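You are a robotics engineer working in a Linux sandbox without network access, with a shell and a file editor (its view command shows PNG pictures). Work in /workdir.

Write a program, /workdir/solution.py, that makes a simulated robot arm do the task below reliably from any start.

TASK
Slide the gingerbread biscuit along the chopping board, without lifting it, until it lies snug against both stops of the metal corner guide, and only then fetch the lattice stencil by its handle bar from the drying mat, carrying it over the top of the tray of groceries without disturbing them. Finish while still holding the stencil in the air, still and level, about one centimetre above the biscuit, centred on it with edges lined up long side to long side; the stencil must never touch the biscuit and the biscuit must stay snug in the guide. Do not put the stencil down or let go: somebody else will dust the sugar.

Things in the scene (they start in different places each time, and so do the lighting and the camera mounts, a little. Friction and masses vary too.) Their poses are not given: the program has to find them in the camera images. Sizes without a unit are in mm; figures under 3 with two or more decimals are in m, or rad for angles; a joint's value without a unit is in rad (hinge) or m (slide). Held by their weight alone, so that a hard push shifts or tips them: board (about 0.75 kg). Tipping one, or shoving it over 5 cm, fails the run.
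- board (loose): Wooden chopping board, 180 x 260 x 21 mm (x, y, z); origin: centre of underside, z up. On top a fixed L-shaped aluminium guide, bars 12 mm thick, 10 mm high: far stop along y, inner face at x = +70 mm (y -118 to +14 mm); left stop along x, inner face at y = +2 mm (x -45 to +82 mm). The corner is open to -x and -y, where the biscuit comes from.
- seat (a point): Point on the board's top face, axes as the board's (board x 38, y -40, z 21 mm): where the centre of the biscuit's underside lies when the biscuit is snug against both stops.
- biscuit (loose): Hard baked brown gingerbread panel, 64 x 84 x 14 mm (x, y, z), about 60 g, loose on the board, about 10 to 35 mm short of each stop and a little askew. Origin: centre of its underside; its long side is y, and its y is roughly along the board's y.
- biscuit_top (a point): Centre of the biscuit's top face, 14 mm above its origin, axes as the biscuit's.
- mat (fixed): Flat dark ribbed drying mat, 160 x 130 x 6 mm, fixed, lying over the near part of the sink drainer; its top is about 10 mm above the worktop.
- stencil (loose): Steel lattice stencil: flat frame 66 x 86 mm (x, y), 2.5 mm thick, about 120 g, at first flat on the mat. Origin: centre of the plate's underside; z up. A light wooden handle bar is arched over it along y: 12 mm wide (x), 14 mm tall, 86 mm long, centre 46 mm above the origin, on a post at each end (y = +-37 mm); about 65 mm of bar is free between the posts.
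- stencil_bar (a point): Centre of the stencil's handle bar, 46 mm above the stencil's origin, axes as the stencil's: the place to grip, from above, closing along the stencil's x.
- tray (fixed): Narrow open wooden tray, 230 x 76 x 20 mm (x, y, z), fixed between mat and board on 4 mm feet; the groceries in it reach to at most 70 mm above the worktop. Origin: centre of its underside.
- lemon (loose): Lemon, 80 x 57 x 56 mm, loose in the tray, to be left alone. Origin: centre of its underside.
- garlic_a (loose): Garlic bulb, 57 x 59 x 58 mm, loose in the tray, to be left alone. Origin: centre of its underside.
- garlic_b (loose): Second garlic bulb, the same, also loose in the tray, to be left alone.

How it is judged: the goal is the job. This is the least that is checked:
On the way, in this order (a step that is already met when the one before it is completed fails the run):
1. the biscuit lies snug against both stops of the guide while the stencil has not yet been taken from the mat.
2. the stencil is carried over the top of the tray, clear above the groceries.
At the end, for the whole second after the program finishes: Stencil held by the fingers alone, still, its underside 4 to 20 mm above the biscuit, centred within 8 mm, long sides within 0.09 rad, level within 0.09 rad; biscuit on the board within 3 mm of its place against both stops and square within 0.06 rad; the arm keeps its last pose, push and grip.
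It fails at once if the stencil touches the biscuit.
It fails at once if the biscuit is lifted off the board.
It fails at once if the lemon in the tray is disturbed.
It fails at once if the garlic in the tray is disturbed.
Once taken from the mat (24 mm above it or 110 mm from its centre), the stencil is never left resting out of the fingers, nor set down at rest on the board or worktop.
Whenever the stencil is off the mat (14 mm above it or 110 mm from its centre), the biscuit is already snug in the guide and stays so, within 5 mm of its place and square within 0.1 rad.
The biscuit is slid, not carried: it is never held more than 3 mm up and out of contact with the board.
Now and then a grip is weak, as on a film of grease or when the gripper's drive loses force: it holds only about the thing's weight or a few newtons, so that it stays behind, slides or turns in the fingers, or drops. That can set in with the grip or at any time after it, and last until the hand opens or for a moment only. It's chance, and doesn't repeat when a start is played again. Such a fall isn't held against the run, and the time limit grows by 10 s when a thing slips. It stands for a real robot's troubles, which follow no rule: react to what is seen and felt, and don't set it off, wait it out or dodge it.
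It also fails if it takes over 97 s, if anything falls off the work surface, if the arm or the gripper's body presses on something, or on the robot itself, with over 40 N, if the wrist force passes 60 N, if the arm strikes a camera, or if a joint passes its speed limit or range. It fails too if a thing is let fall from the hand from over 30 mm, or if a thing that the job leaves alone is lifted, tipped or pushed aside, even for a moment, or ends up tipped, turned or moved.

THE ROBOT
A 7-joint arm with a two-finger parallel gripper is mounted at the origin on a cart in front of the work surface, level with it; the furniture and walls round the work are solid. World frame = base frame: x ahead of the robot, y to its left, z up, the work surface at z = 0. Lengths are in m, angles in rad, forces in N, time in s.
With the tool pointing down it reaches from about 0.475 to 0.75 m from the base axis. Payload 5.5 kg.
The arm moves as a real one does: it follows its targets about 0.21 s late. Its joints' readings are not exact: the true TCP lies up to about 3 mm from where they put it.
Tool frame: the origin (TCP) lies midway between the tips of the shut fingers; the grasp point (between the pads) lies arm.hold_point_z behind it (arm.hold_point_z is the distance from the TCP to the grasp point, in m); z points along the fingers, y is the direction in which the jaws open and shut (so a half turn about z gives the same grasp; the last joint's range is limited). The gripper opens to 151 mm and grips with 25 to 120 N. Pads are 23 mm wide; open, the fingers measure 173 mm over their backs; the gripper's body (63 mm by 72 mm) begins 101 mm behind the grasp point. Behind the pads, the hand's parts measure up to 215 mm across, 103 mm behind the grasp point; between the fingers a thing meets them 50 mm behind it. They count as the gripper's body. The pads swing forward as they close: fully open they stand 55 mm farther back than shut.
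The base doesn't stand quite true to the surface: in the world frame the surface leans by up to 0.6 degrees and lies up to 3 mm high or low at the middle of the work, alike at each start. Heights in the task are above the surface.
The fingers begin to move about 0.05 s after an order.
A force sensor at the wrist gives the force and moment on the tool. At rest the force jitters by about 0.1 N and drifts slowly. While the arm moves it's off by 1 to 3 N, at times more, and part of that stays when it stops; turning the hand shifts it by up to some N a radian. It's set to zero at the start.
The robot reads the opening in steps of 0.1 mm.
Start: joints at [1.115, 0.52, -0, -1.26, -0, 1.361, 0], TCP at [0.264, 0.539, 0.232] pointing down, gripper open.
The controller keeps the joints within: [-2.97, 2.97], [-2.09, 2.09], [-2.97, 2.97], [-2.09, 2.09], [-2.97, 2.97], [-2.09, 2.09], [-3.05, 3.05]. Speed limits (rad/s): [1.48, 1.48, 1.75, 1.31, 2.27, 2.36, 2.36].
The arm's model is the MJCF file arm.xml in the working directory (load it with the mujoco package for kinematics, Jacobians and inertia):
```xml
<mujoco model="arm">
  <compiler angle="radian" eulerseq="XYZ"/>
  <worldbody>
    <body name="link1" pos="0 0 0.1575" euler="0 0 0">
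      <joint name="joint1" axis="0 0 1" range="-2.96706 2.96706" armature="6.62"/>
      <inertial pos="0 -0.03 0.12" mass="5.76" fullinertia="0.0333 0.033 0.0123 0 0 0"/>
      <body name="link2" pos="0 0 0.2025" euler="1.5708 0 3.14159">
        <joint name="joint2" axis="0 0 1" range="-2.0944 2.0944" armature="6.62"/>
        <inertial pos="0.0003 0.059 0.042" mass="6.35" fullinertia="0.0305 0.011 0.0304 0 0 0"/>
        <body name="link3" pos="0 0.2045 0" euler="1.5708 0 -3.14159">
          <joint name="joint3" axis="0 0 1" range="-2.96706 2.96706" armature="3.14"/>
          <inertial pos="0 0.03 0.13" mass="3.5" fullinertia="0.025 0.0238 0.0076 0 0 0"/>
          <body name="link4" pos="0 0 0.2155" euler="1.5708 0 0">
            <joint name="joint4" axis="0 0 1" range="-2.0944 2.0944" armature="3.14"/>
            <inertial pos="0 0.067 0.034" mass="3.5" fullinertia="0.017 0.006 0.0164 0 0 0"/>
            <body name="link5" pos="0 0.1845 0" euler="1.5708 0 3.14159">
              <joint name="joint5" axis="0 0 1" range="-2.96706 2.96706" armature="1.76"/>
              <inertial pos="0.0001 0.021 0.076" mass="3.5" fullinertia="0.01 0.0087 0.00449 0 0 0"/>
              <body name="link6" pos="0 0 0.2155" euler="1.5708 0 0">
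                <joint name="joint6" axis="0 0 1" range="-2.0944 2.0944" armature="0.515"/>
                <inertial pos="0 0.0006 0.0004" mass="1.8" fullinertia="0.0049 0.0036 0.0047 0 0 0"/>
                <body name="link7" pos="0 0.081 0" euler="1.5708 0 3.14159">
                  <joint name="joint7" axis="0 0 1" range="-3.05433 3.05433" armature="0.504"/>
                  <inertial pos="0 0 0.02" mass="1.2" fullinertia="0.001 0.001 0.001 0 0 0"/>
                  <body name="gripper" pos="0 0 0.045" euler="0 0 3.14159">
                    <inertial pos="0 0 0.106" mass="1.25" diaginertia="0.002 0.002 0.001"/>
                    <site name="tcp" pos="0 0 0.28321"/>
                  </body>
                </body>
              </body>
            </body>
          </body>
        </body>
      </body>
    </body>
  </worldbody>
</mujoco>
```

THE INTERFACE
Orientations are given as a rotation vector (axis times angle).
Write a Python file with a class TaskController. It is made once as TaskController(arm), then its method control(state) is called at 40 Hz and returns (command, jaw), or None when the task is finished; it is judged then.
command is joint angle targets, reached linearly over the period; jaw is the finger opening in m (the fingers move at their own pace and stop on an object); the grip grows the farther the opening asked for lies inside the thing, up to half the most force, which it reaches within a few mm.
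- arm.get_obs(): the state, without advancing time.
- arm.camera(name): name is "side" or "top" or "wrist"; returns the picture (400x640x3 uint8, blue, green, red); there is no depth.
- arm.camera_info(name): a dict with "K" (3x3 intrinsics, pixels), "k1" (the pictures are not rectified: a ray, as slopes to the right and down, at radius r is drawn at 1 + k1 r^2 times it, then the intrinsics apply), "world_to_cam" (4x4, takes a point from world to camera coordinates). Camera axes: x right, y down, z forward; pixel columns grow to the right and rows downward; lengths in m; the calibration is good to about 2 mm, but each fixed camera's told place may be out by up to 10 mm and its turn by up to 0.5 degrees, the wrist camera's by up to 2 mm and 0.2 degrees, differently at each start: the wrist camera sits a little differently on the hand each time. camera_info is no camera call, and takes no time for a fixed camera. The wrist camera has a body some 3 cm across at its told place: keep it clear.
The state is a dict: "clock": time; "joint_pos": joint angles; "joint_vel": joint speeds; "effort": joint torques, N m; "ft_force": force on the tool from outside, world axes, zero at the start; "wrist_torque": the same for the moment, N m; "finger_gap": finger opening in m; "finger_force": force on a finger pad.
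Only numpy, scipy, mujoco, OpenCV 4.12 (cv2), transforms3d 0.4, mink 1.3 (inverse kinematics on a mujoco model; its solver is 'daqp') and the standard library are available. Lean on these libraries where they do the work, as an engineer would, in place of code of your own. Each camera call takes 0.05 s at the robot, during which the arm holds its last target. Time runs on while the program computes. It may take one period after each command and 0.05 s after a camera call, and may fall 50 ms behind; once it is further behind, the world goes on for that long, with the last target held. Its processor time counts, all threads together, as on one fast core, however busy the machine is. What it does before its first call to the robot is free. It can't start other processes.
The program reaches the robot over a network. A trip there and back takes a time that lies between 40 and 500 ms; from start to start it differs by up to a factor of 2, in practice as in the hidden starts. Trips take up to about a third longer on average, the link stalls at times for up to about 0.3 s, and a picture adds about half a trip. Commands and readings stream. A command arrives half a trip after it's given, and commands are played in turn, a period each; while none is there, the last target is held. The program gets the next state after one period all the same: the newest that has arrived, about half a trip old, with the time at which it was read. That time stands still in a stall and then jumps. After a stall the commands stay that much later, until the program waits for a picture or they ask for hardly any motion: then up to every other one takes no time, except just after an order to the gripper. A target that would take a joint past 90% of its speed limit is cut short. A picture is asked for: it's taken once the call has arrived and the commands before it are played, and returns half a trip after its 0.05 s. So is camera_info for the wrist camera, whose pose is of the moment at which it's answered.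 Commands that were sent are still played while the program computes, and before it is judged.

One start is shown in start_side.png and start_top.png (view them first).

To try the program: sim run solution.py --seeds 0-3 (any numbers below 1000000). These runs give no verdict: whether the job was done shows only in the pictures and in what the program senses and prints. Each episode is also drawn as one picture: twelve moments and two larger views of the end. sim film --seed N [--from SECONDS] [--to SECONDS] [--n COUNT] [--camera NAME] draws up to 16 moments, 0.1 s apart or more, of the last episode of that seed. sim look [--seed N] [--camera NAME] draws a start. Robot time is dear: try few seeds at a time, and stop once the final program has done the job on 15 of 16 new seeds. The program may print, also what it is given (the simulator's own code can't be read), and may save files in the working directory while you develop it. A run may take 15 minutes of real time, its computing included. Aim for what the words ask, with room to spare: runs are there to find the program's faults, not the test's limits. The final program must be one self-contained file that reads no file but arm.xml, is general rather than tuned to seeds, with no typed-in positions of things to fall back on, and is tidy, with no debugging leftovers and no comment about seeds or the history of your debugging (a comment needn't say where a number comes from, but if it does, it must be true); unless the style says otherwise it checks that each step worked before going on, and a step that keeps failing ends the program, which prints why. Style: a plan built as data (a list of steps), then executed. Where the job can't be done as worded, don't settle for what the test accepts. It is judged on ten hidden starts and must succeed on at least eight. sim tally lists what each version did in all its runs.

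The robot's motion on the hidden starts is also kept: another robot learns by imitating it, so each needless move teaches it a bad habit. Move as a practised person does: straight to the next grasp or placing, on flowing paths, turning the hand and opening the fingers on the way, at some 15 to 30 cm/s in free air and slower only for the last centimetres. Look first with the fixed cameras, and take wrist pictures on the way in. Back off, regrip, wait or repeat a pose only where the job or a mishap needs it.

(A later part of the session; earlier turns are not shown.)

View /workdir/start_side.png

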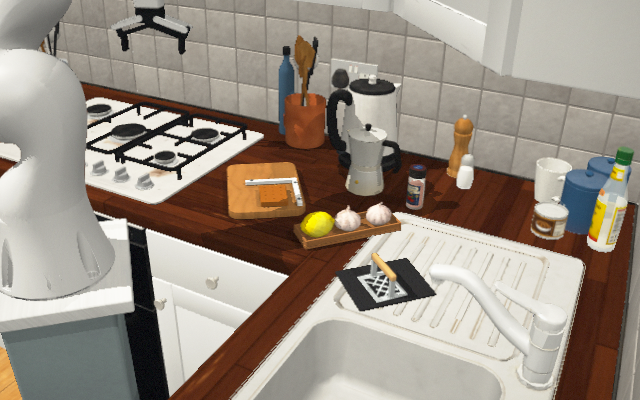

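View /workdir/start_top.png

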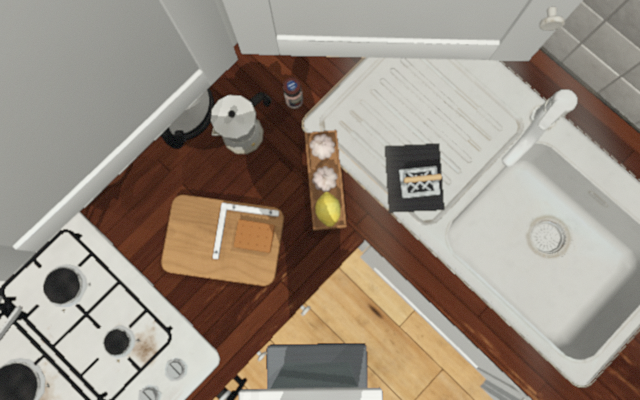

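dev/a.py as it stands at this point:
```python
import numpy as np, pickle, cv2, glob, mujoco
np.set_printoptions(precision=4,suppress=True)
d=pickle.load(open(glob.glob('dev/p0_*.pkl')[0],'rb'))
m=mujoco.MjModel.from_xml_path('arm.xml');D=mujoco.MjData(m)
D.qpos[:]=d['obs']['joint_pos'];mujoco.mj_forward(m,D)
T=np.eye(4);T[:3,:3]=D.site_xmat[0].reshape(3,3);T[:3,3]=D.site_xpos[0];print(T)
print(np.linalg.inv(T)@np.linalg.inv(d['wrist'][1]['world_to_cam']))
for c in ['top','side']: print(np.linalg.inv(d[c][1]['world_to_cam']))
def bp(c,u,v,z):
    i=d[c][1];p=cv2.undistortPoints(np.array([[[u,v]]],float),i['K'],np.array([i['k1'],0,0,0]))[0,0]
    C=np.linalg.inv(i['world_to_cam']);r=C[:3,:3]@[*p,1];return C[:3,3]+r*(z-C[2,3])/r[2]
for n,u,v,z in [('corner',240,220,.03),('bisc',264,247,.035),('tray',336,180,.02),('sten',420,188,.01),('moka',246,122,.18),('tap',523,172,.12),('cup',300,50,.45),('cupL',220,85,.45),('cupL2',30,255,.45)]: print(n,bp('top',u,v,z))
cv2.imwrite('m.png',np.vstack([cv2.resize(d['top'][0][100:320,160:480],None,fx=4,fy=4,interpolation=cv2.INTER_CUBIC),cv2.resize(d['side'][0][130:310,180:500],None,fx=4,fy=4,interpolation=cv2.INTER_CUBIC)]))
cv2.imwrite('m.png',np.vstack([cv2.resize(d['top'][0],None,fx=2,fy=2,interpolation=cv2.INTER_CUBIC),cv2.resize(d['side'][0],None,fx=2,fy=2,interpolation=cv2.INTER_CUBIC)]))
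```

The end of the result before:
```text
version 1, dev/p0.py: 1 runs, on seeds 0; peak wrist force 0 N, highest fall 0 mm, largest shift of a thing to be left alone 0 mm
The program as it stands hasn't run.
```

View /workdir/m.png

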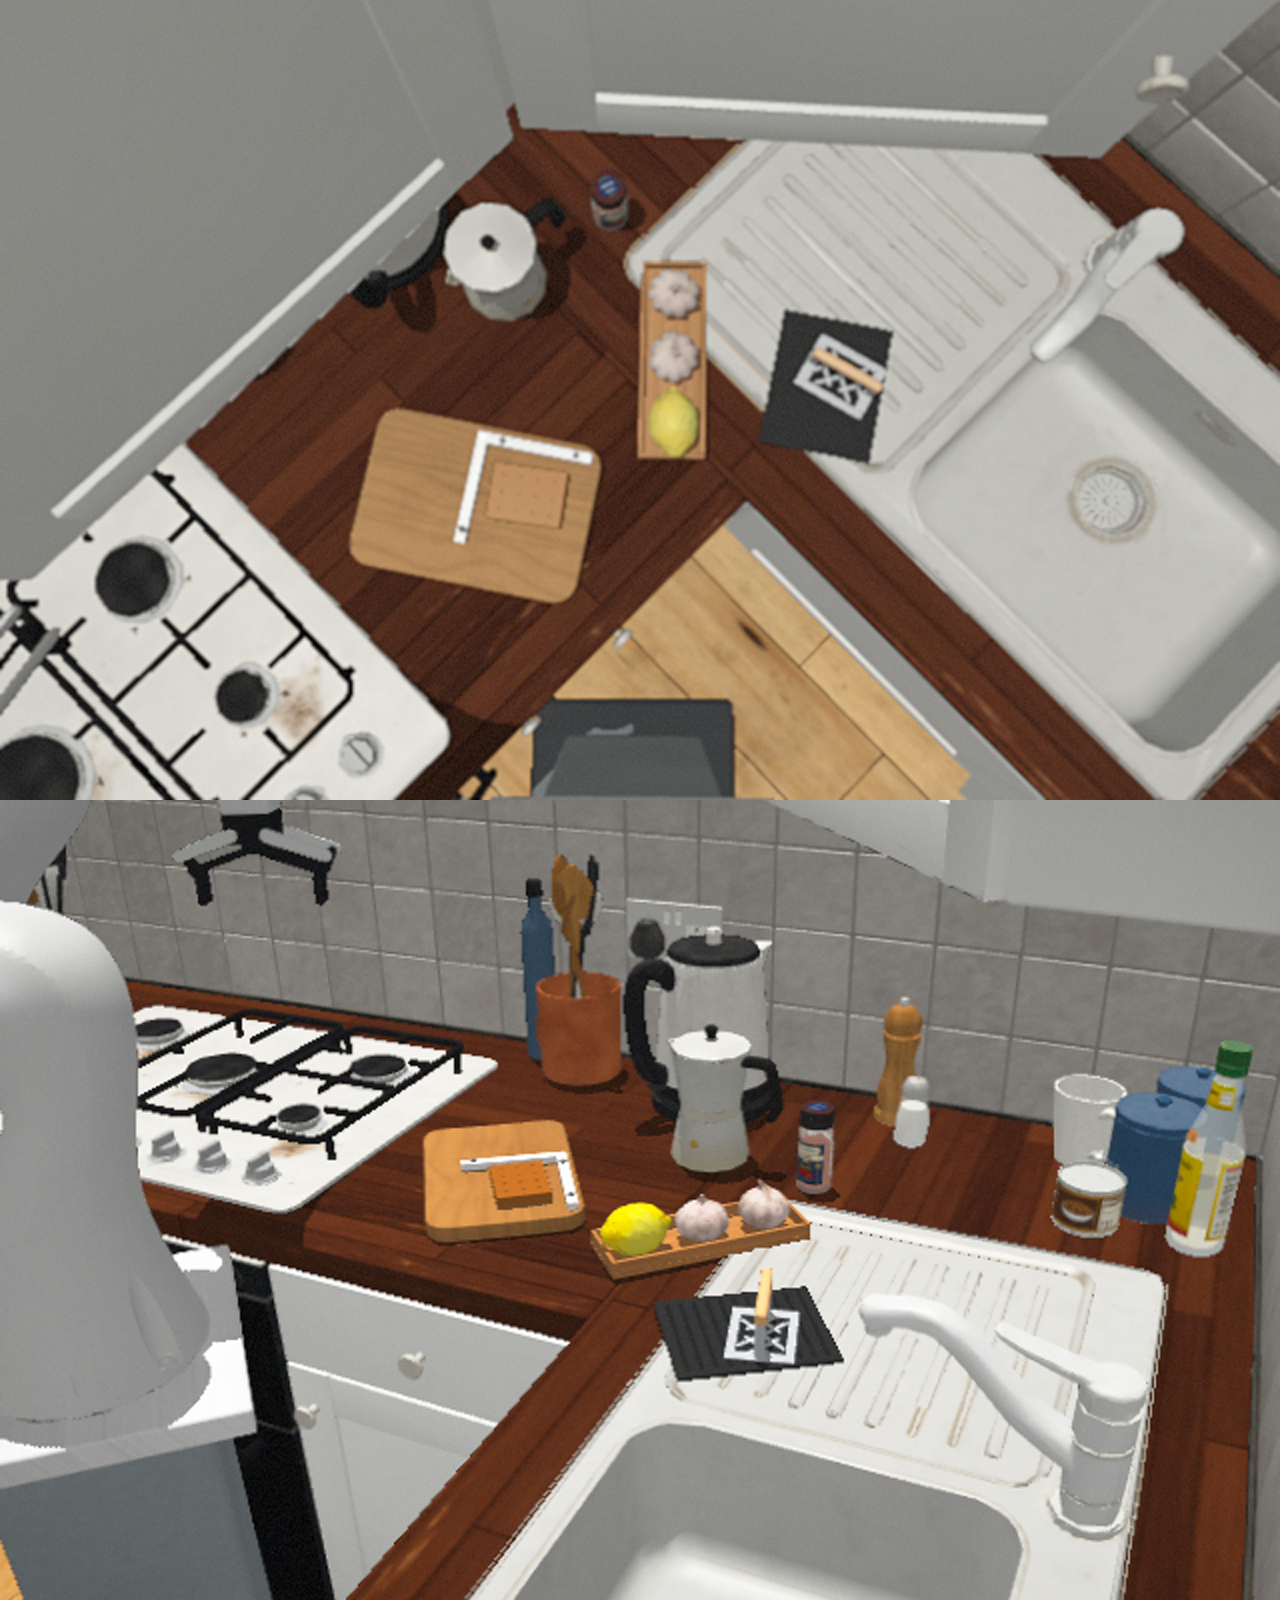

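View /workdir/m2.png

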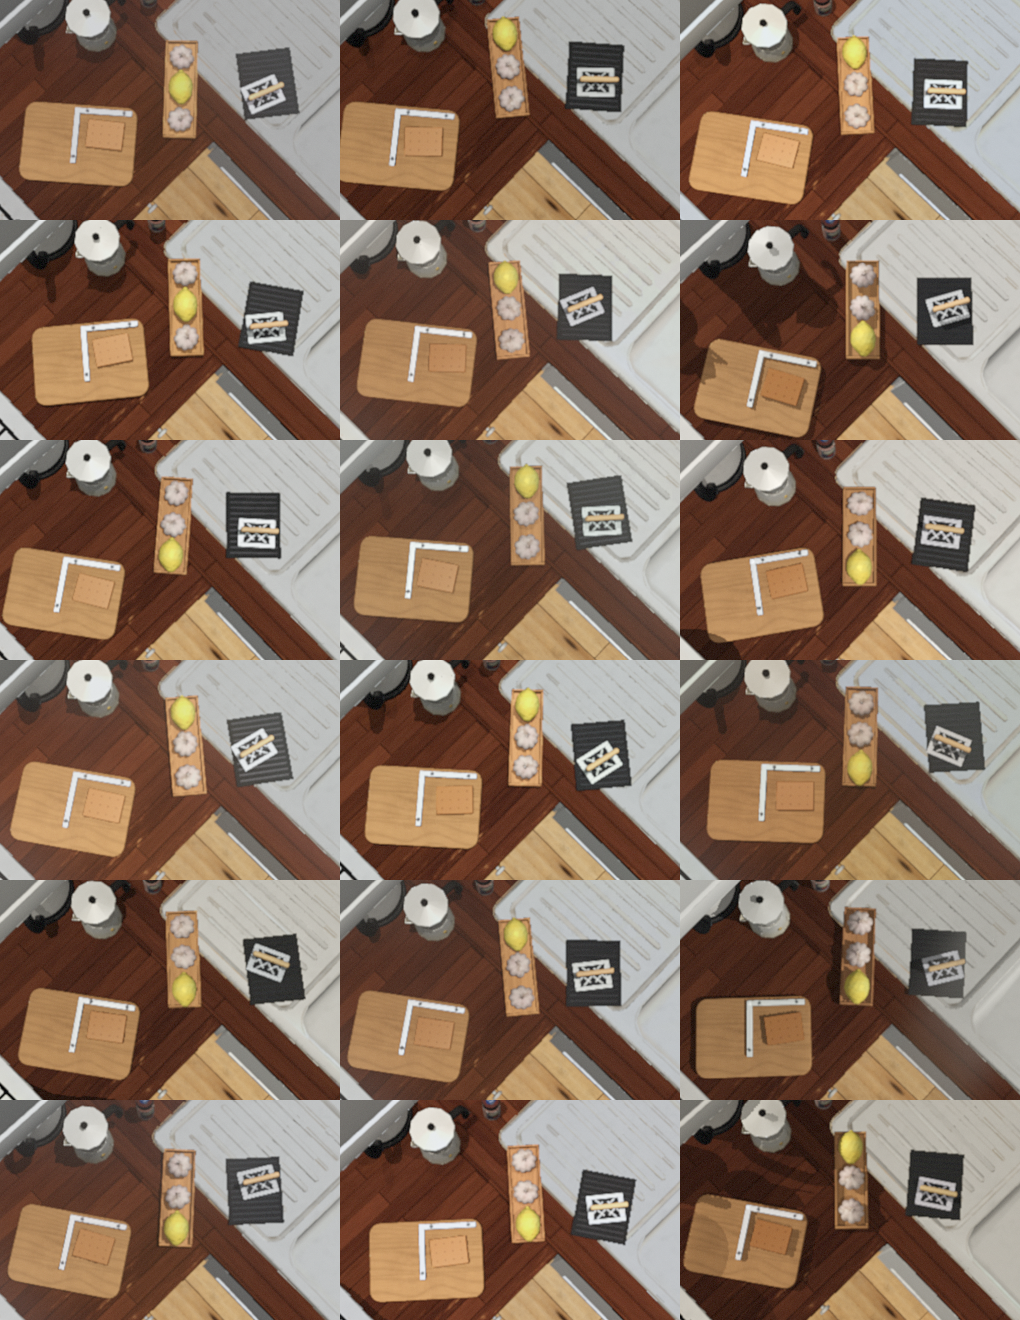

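```bash
cd /workdir; cat >> dev/a.py <<'E'
def ray(c,u,v):
    C=np.linalg.inv(d[c][1]['world_to_cam']);r=bp(c,u,v,0)-C[:3,3];return C[:3,3],r/np.linalg.norm(r)
def tri(a,b):
    A=np.zeros((3,3));B=np.zeros(3)
    for o,r in (ray('top',*a),ray('side',*b)):
        P=np.eye(3)-np.outer(r,r);A+=P;B+=P@o
    x=np.linalg.solve(A,B);return x,np.linalg.norm(P@(x-o))
p,e=tri((550,78),(494,50));print('cupb',p,e)
for uv in [(260,64),(255,70),(95,222),(30,258),(220,82)]: print(bp('top',*uv,p[2]))
print('tap',tri((522,174),(436,254)),'moka',tri((244,121),(356,115)))
E
python dev/a.py | tail -7;python -c "
import cv2,numpy as np
def f(i):
    I=cv2.imread(f'pics/look_{i}.png')[100:320,150:490].astype('f4');b,g,r=cv2.split(cv2.GaussianBlur(I,(0,0),.7))
    h=(g-b)/np.maximum(r-b,8)
    return np.clip((h-.3)*600,0,255).astype('u1')
I=[f(i) for i in range(9,27)]
cv2.imwrite('m2.png',np.vstack([np.hstack(I[i:i+3]) for i in range(0,18,3)]))
"
```

View /workdir/m2.png

```text
cupb [ 0.7317 -0.3731  0.4503] 0.0028955046149827857
[0.7602 0.0896 0.4503]
[0.7502 0.0975 0.4503]
[0.5036 0.3408 0.4503]
[0.4487 0.4346 0.4503]
[0.7299 0.1536 0.4503]
tap (array([ 0.6296, -0.4248,  0.1507]), np.float64(0.00569712094162969)) moka (array([0.741 , 0.153 , 0.1659]), np.float64(0.00467076225327733))
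```

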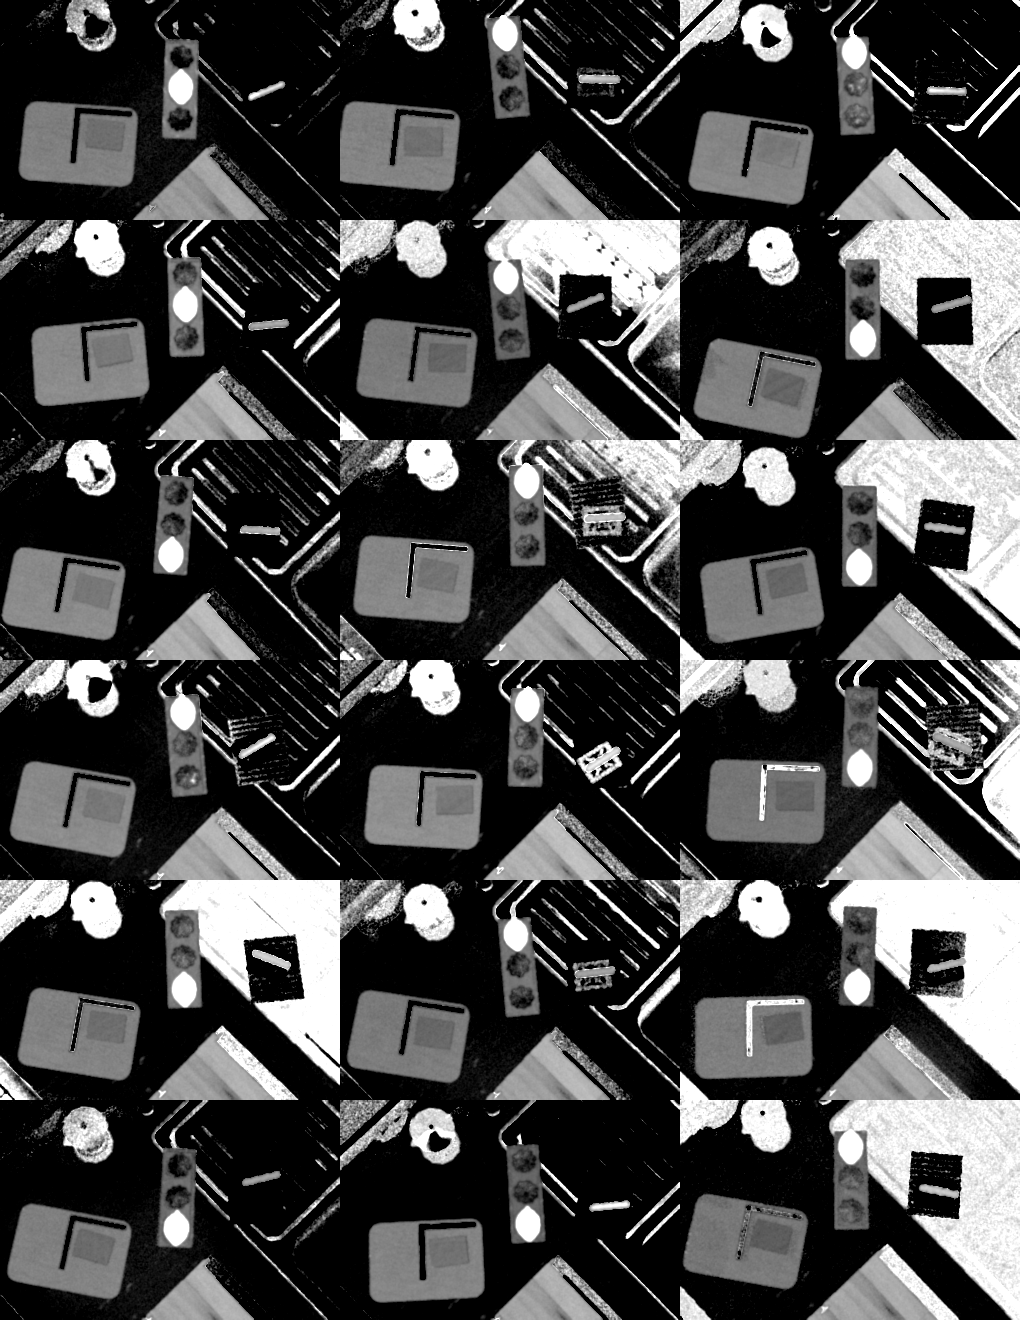

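```bash
cd /workdir; cat > dev/core.py <<'E'
import cv2, mink, mujoco, numpy as np
from scipy.interpolate import BSpline
from scipy.ndimage import uniform_filter1d
from scipy.spatial.transform import Rotation, Slerp
cv2.setNumThreads(1)
DT=0.025
def pose(x=0.,y=0.,z=0.,yaw=0.):
    T=np.eye(4);c,s=np.cos(yaw),np.sin(yaw);T[:2,:2]=[[c,-s],[s,c]];T[:3,3]=x,y,z;return T
def yaw_of(T): return np.arctan2(T[1,0],T[0,0])
def apply(T,p): return np.asarray(p)@T[:3,:3].T+T[:3,3]
DOWN=np.diag([1.,-1,-1,1])
class View:
    def __init__(s,image,info,cam=None):
        s.image=image;s.K=info['K'];s.k1=info['k1']
        s.cam=np.linalg.inv(info['world_to_cam']) if cam is None else cam
    def project(s,p):
        c=apply(np.linalg.inv(s.cam),p);n=c[...,:2]/c[...,2:]
        n=n*(1+s.k1*(n**2).sum(-1,keepdims=True))
        return n*np.diag(s.K)[:2]+s.K[:2,2]
    def plan(s,frame,z,half,cell):
        xs,ys=[np.arange(-round(h/cell),round(h/cell)+1)*cell for h in half]
        g=np.stack(np.broadcast_arrays(xs[:,None],ys[None,:],z),-1)
        uv=s.project(apply(frame,g)).astype('f4')
        return cv2.remap(s.image,uv,None,cv2.INTER_LINEAR).astype('f4')
def ramp(v,a,b): return np.clip((v-a)/(b-a),0,1)
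def hue(I): return (I[...,1]-I[...,0])/np.maximum(I[...,2]-I[...,0],8)
def sat(I): return (I[...,2]-I[...,0])/(I[...,2]+10)
def tan(I):
    h=hue(I);return ramp(sat(I),.12,.3)*ramp(h,.28,.38)*ramp(h,.95,.8)
def steel(I): return ramp(sat(I),.3,.12)*ramp(I[...,0],50,150)
def box(x0,x1,y0,y1,grow=0): return (x0-grow,x1+grow,y0-grow,y1+grow)
def cbox(a,b,g=0): return box(-a/2,a/2,-b/2,b/2,g)
GUIDE=[box(.070,.082,-.118,.014),box(-.045,.082,.002,.014)]
def grown(bs,g): return [box(*b,g) for b in bs]
# patch: (height, feature, [(weight, inside, outside)])
BOARD=[(.031,tan,[(.6,grown(GUIDE,.008),GUIDE),(-1,GUIDE,[]),(.4,[cbox(.18,.26)],GUIDE),(-.4,[cbox(.18,.26,.012)],[cbox(.18,.26)])])]
TRAY=[(.02,tan,[(1,[cbox(.23,.076)],[cbox(.215,.056)]),(-1,[cbox(.23,.076,.012)],[cbox(.23,.076)]),(-.3,[cbox(.2,.03)],[])])]
STEN=[(.053,tan,[(.5,[cbox(.012,.086)],[]),(-.5,[cbox(.012,.086,.008)],[cbox(.012,.086)])]),
      (.0025,steel,[(.5,[cbox(.066,.086)],[cbox(.048,.068)]),(-.3,[cbox(.066,.086,.008)],[cbox(.066,.086)]),(-.2,[cbox(.048,.068)],[])])]
def search(view,pattern,around,reach,turn,cell):
    size=max(np.hypot(max(map(abs,b[:2])),max(map(abs,b[2:]))) for _,_,ps in pattern for _,ins,_ in ps for b in ins)
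    n=int(size/cell)+1;ax=np.arange(-n,n+1,dtype='f4')*cell;X,Y=ax[:,None],ax[None,:]
    def cover(bs):
        m=np.zeros((2*n+1,)*2,'f4')
        for x0,x1,y0,y1 in bs: m=np.maximum(m,ramp(np.minimum(X-x0,x1-X),-cell/2,cell/2)*ramp(np.minimum(Y-y0,y1-Y),-cell/2,cell/2))
        return m
    layers=[]
    for z,feat,parts in pattern:
        t=0
        for w,ins,out in parts:
            m=cover(ins)*(1-cover(out));t=t+w*m/m.sum()
        layers.append((feat(view.plan(around,z,np.add(reach,n*cell),cell)).astype('f4'),t.astype('f4')))
    best=(-9,None)
    for a in np.linspace(-turn,turn,2*int(np.ceil(turn*size/cell/2.5))+1):
        M=cv2.getRotationMatrix2D((n,n),np.degrees(a),1)
        sc=sum(cv2.matchTemplate(f,cv2.warpAffine(t,M,t.shape),cv2.TM_CCORR) for f,t in layers)
        ij=np.unravel_index(sc.argmax(),sc.shape)
        if sc[ij]>best[0]: best=(sc[ij],around@pose(*((np.array(ij)-(np.array(sc.shape)-1)/2)*cell),0,a))
    return best
def draw(view,img,T,boxes,z,k=1,col=(0,255,0)):
    for x0,x1,y0,y1 in boxes:
        p=view.project(apply(T,[[x0,y0,z],[x1,y0,z],[x1,y1,z],[x0,y1,z]]))
        cv2.polylines(img,[np.round(((p+.5)*k-.5)*16).astype('i4')],True,col,1,cv2.LINE_AA,4)
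def survey(v):
    b=search(v,BOARD,pose(.6,0,0),(.2,.4),.7,.004)
    t=search(v,TRAY,pose(.6,0,0),(.2,.4),.7,.004)
    s=search(v,STEN,pose(.6,0,.01),(.2,.4),1.0,.003)
    return b,t,s
class Kin:
    def __init__(s):
        s.m=mujoco.MjModel.from_xml_path('arm.xml');s.c=mink.Configuration(s.m)
        s.t=mink.FrameTask('tcp','site',1.,.3);s.p=mink.PostureTask(s.m,[0,0,.05,0,0,0,0]);s.p.set_target(np.zeros(7))
    def fk(s,q):
        s.c.update(q);return s.c.get_transform_frame_to_world('tcp','site').as_matrix()
    def ik(s,T,q):
        s.c.update(q);s.t.set_target(mink.SE3.from_matrix(T))
        for _ in range(2): s.c.integrate_inplace(mink.solve_ik(s.c,[s.t,s.p],1.,'daqp',damping=1e-8),1.)
        return s.c.q
E
cat > dev/t1.py <<'E'
import sys;sys.path.insert(0,'dev')
from core import *
import pickle,glob,time
d=pickle.load(open(glob.glob('dev/p0_*.pkl')[0],'rb'))
O=[]
for i in [1,2,3,4,5,6]+list(range(9,27)):
    v=View(cv2.imread(f'pics/look_{i}.png'),d['top'][1]);t0=time.process_time()
    b,t,s=survey(v);print(i,*[f'{x[0]:.2f} {x[1][:2,3].round(3)} {yaw_of(x[1]):.2f} |' for x in (b,t,s)],round(time.process_time()-t0,2))
    im=v.image.copy();draw(v,im,b[1],GUIDE,.031);draw(v,im,t[1],[cbox(.23,.076)],.02);draw(v,im,s[1],[cbox(.066,.086)],0);O.append(im[100:320,150:490])
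cv2.imwrite('m2.png',np.vstack([np.hstack(O[i:i+4]) for i in range(0,24,4)]))
E
python dev/t1.py
```

View /workdir/m2.png

```text
1 0.73 [0.48 0.18] -0.22 | 0.61 [ 0.648 -0.044] 0.00 | 0.60 [ 0.63  -0.237] -0.56 | 0.09
2 0.70 [0.496 0.236] 0.22 | 0.57 [ 0.64 -0.02] 0.00 | 0.68 [ 0.639 -0.228] 0.00 | 0.09
3 0.74 [0.476 0.188] -0.16 | 0.62 [ 0.668 -0.024] 0.00 | 0.67 [ 0.624 -0.21 ] 0.00 | 0.09
4 0.80 [0.468 0.18 ] 0.05 | 0.69 [ 0.636 -0.032] 0.00 | 0.64 [ 0.642 -0.243] 0.44 | 0.09
5 0.72 [0.476 0.212] -0.16 | 0.66 [ 0.64  -0.012] 0.07 | 0.59 [ 0.621 -0.207] -0.11 | 0.09
6 0.77 [0.488 0.216] -0.05 | 0.68 [ 0.628 -0.028] -0.07 | 0.54 [ 0.6   -0.186] 0.22 | 0.09
9 0.68 [0.5 0.2] -0.05 | 0.56 [ 0.628 -0.032] 0.00 | 0.52 [ 0.615 -0.222] 0.44 | 0.12
10 0.72 [0.496 0.248] -0.11 | 0.56 [0.68 0.  ] 0.14 | 0.66 [ 0.642 -0.207] 0.00 | 0.11
11 0.78 [0.468 0.216] -0.16 | 0.64 [ 0.636 -0.02 ] 0.07 | 0.64 [ 0.615 -0.222] 0.00 | 0.1
12 0.78 [0.504 0.176] 0.11 | 0.64 [ 0.632 -0.04 ] 0.00 | 0.61 [ 0.582 -0.228] 0.11 | 0.1
13 0.75 [0.5   0.204] -0.11 | 0.54 [ 0.624 -0.004] 0.07 | 0.61 [ 0.633 -0.174] 0.44 | 0.09
14 0.70 [0.448 0.2  ] -0.22 | 0.62 [ 0.624 -0.036] 0.00 | 0.62 [ 0.63  -0.234] 0.22 | 0.12
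15 0.73 [0.476 0.232] -0.16 | 0.63 [ 0.636 -0.016] -0.07 | 0.63 [ 0.615 -0.207] 0.00 | 0.11
16 0.67 [0.512 0.212] -0.11 | 0.55 [ 0.66  -0.044] 0.00 | 0.59 [ 0.645 -0.219] 0.00 | 0.11
17 0.71 [0.476 0.192] 0.16 | 0.63 [ 0.608 -0.028] 0.00 | 0.62 [ 0.621 -0.219] -0.11 | 0.1
18 0.70 [0.488 0.212] -0.16 | 0.51 [ 0.636 -0.04 ] 0.07 | 0.45 [ 0.627 -0.201] 0.56 | 0.1
19 0.74 [0.492 0.188] -0.05 | 0.67 [ 0.652 -0.044] 0.00 | 0.63 [ 0.594 -0.213] 0.56 | 0.1
20 0.72 [0.504 0.184] 0.00 | 0.45 [ 0.656 -0.032] 0.00 | 0.58 [ 0.633 -0.234] -0.44 | 0.11
21 0.79 [0.476 0.2  ] -0.16 | 0.62 [ 0.648 -0.036] 0.00 | 0.62 [ 0.642 -0.234] -0.33 | 0.12
22 0.76 [0.472 0.224] -0.16 | 0.59 [ 0.632 -0.024] 0.07 | 0.66 [ 0.612 -0.198] 0.11 | 0.12
23 0.76 [0.472 0.212] 0.00 | 0.53 [ 0.656 -0.024] -0.07 | 0.57 [ 0.627 -0.222] 0.22 | 0.12
24 0.69 [0.484 0.22 ] -0.22 | 0.49 [ 0.604 -0.024] 0.00 | 0.62 [ 0.642 -0.21 ] 0.22 | 0.12
25 0.78 [0.464 0.184] 0.00 | 0.66 [ 0.616 -0.044] 0.07 | 0.55 [ 0.582 -0.228] 0.11 | 0.13
26 0.72 [0.504 0.228] -0.16 | 0.60 [ 0.648 -0.008] 0.00 | 0.68 [ 0.615 -0.204] -0.22 | 0.12
```

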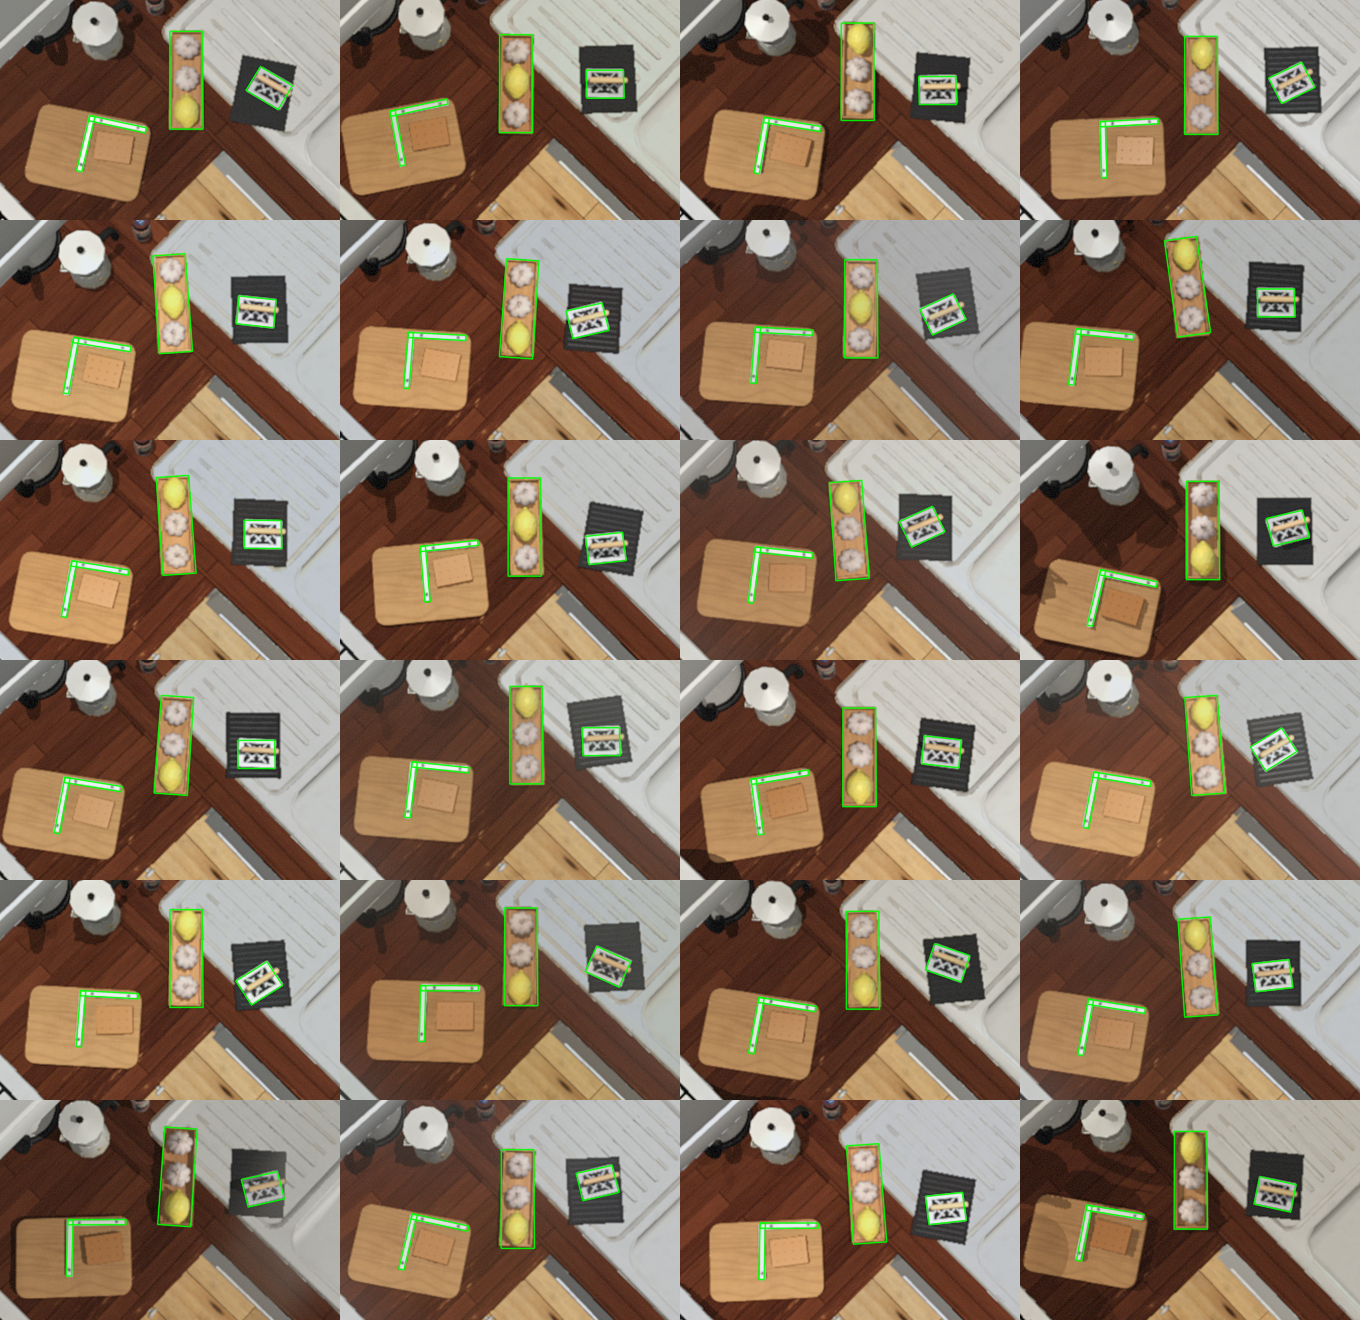

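```bash
cd /workdir; cat > dev/p1_tail.py <<'E'
import pickle,time
def glide(T0,pts,T1,speed=.25):
    P=np.array([T0[:3,3],*pts,T1[:3,3]]);k=min(3,len(P)-1)
    kn=np.r_[[0]*k,np.linspace(0,1,len(P)-k+1),[1]*k];sp=BSpline(kn,P,k)
    u=np.linspace(0,1,200);s=np.r_[0,np.cumsum(np.linalg.norm(np.diff(sp(u),axis=0),axis=1))]
    n=int(max(s[-1]/speed*1.6,.8)/DT);t=np.arange(1,n+1)/n;f=t*t*(3-2*t)
    R=Slerp([0,1],Rotation.from_matrix([T0[:3,:3],T1[:3,:3]]))(f).as_matrix()
    for r,p in zip(R,sp(np.interp(f*s[-1],s,u))):
        T=np.eye(4);T[:3,:3]=r;T[:3,3]=p;yield T
class TaskController:
    def __init__(s,arm):
        s.k=Kin();s.arm=arm;s.q=arm.get_obs()['joint_pos'];s.T=s.k.fk(s.q);s.jaw=.053;s.log=[];s.pics=[];s.g=s.run()
    def control(s,st):
        s.st=st;r=next(s.g,None);s.log.append((st,s.q.copy(),s.jaw));return r
    def go(s,pts,T):
        for s.T in glide(s.T,pts,T):
            s.q=s.k.ik(s.T,s.q);yield s.q,s.jaw
    def pic(s,n,cams=()):
        for _ in range(n): yield s.q,s.jaw
        o0=s.arm.get_obs();im=s.arm.camera('wrist');o=s.arm.get_obs();inf=s.arm.camera_info('wrist');o2=s.arm.get_obs()
        s.pics.append(dict(im=im,o0=o0,o=o,o2=o2,info=inf,T=s.T,q=s.q,x={c:(s.arm.camera(c),s.arm.camera_info(c)) for c in cams}))
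    def run(s):
        top=(s.arm.camera('top'),s.arm.camera_info('top'));b,t,st=[x[1] for x in survey(View(*top))]
        print(b[:2,3],st[:2,3])
        H=lambda z:b@pose(-.015,-.095,z,.65)@DOWN
        yield from s.go([],H(.10));yield from s.pic(4);yield from s.pic(10)
        yield from s.go([],H(.055));yield from s.pic(12,['side'])
        s.jaw=.045
        G=st@pose(0,0,.11,np.pi/2)@DOWN
        yield from s.go([H(.17)[:3,3],G[:3,3]+[-.02,0,.06]],G);yield from s.pic(12)
        s.jaw=.012
        yield from s.go([],st@pose(0,0,.075,np.pi/2)@DOWN);yield from s.pic(12,['side','top'])
        pickle.dump(dict(top=top,log=s.log,pics=s.pics,b=b,t=t,st=st),open(f'/workdir/dev/p1_{time.time():.0f}.pkl','wb'))
E
cat dev/core.py dev/p1_tail.py > dev/p1.py; sim run dev/p1.py --seeds 8,20 || true; ls dev
```

```text
seed 8: stopped at 1.53 s: the arm or the gripper's body pressed on something with over 40 N (arm wrist1 on wall_unit_m_c6) (1.53 s)
  peaks (forces smoothed over 0.04 s; joint_speed as a share of its limit): {'wrist_N': 3.52, 'joint_speed': 0.32}
  printed:
    [0.464 0.196] [ 0.6   -0.252]
seed 20: stopped at 1.59 s: the arm or the gripper's body pressed on something with over 40 N (arm wrist1 on wall_unit_m_c9) (1.59 s)
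  peaks (forces smoothed over 0.04 s; joint_speed as a share of its limit): {'wrist_N': 10.17, 'joint_speed': 0.31}
  printed:
    [0.456 0.18 ] [ 0.606 -0.264]
seed 8 drawn, picture: /workdir/pics/film_3_8.png
seed 20 drawn, picture: /workdir/pics/film_3_20.png
2 run
a.py
core.py
p0.py
p0_1799224483.pkl
p1.py
p1_tail.py
t1.py
```

View /workdir/pics/film_3_8.png

```bash
cd /workdir; sim film --seed 8 --from 0.5 --to 1.53 --n 6 --camera top; sim look --seed 0 --camera foo
```

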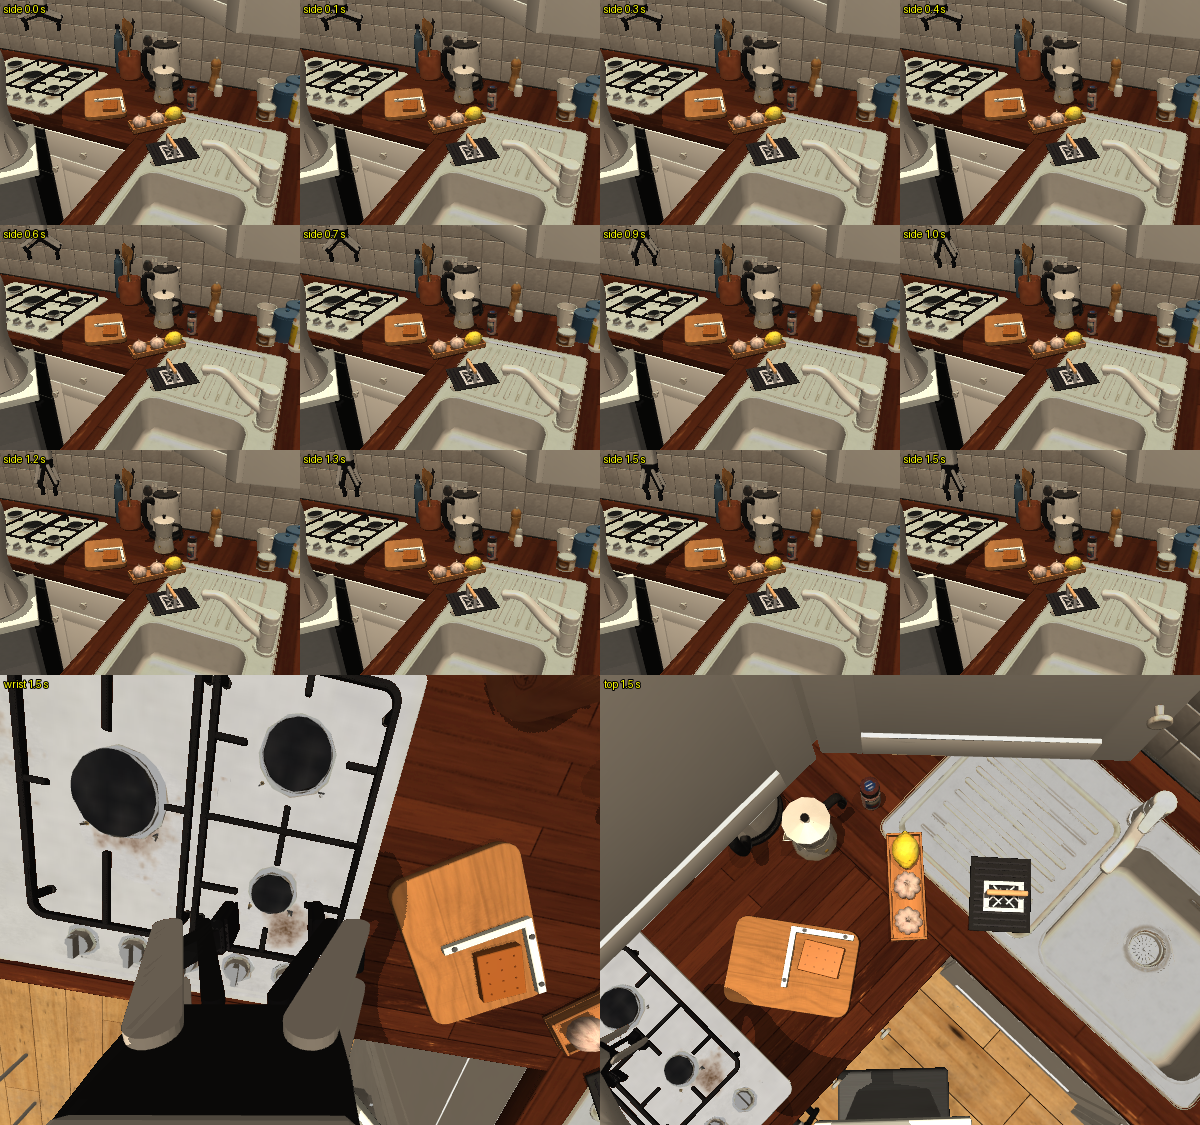

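```text
picture: /workdir/pics/part_0_8.png
refused: cameras: side, top, wrist
```

View /workdir/pics/part_0_8.png

View /workdir/pics/film_3_20.png

```bash
cd /workdir; python -c "
import cv2,numpy as np
I=[cv2.imread(f'pics/look_{i}.png')[150:400,0:250] for i in [2,3,5,9,11,12,13,17,19,25]]
cv2.imwrite('m2.png',cv2.resize(np.vstack([np.hstack(I[:5]),np.hstack(I[5:])]),None,fx=1.3,fy=1.3))
"
```

View /workdir/m2.png

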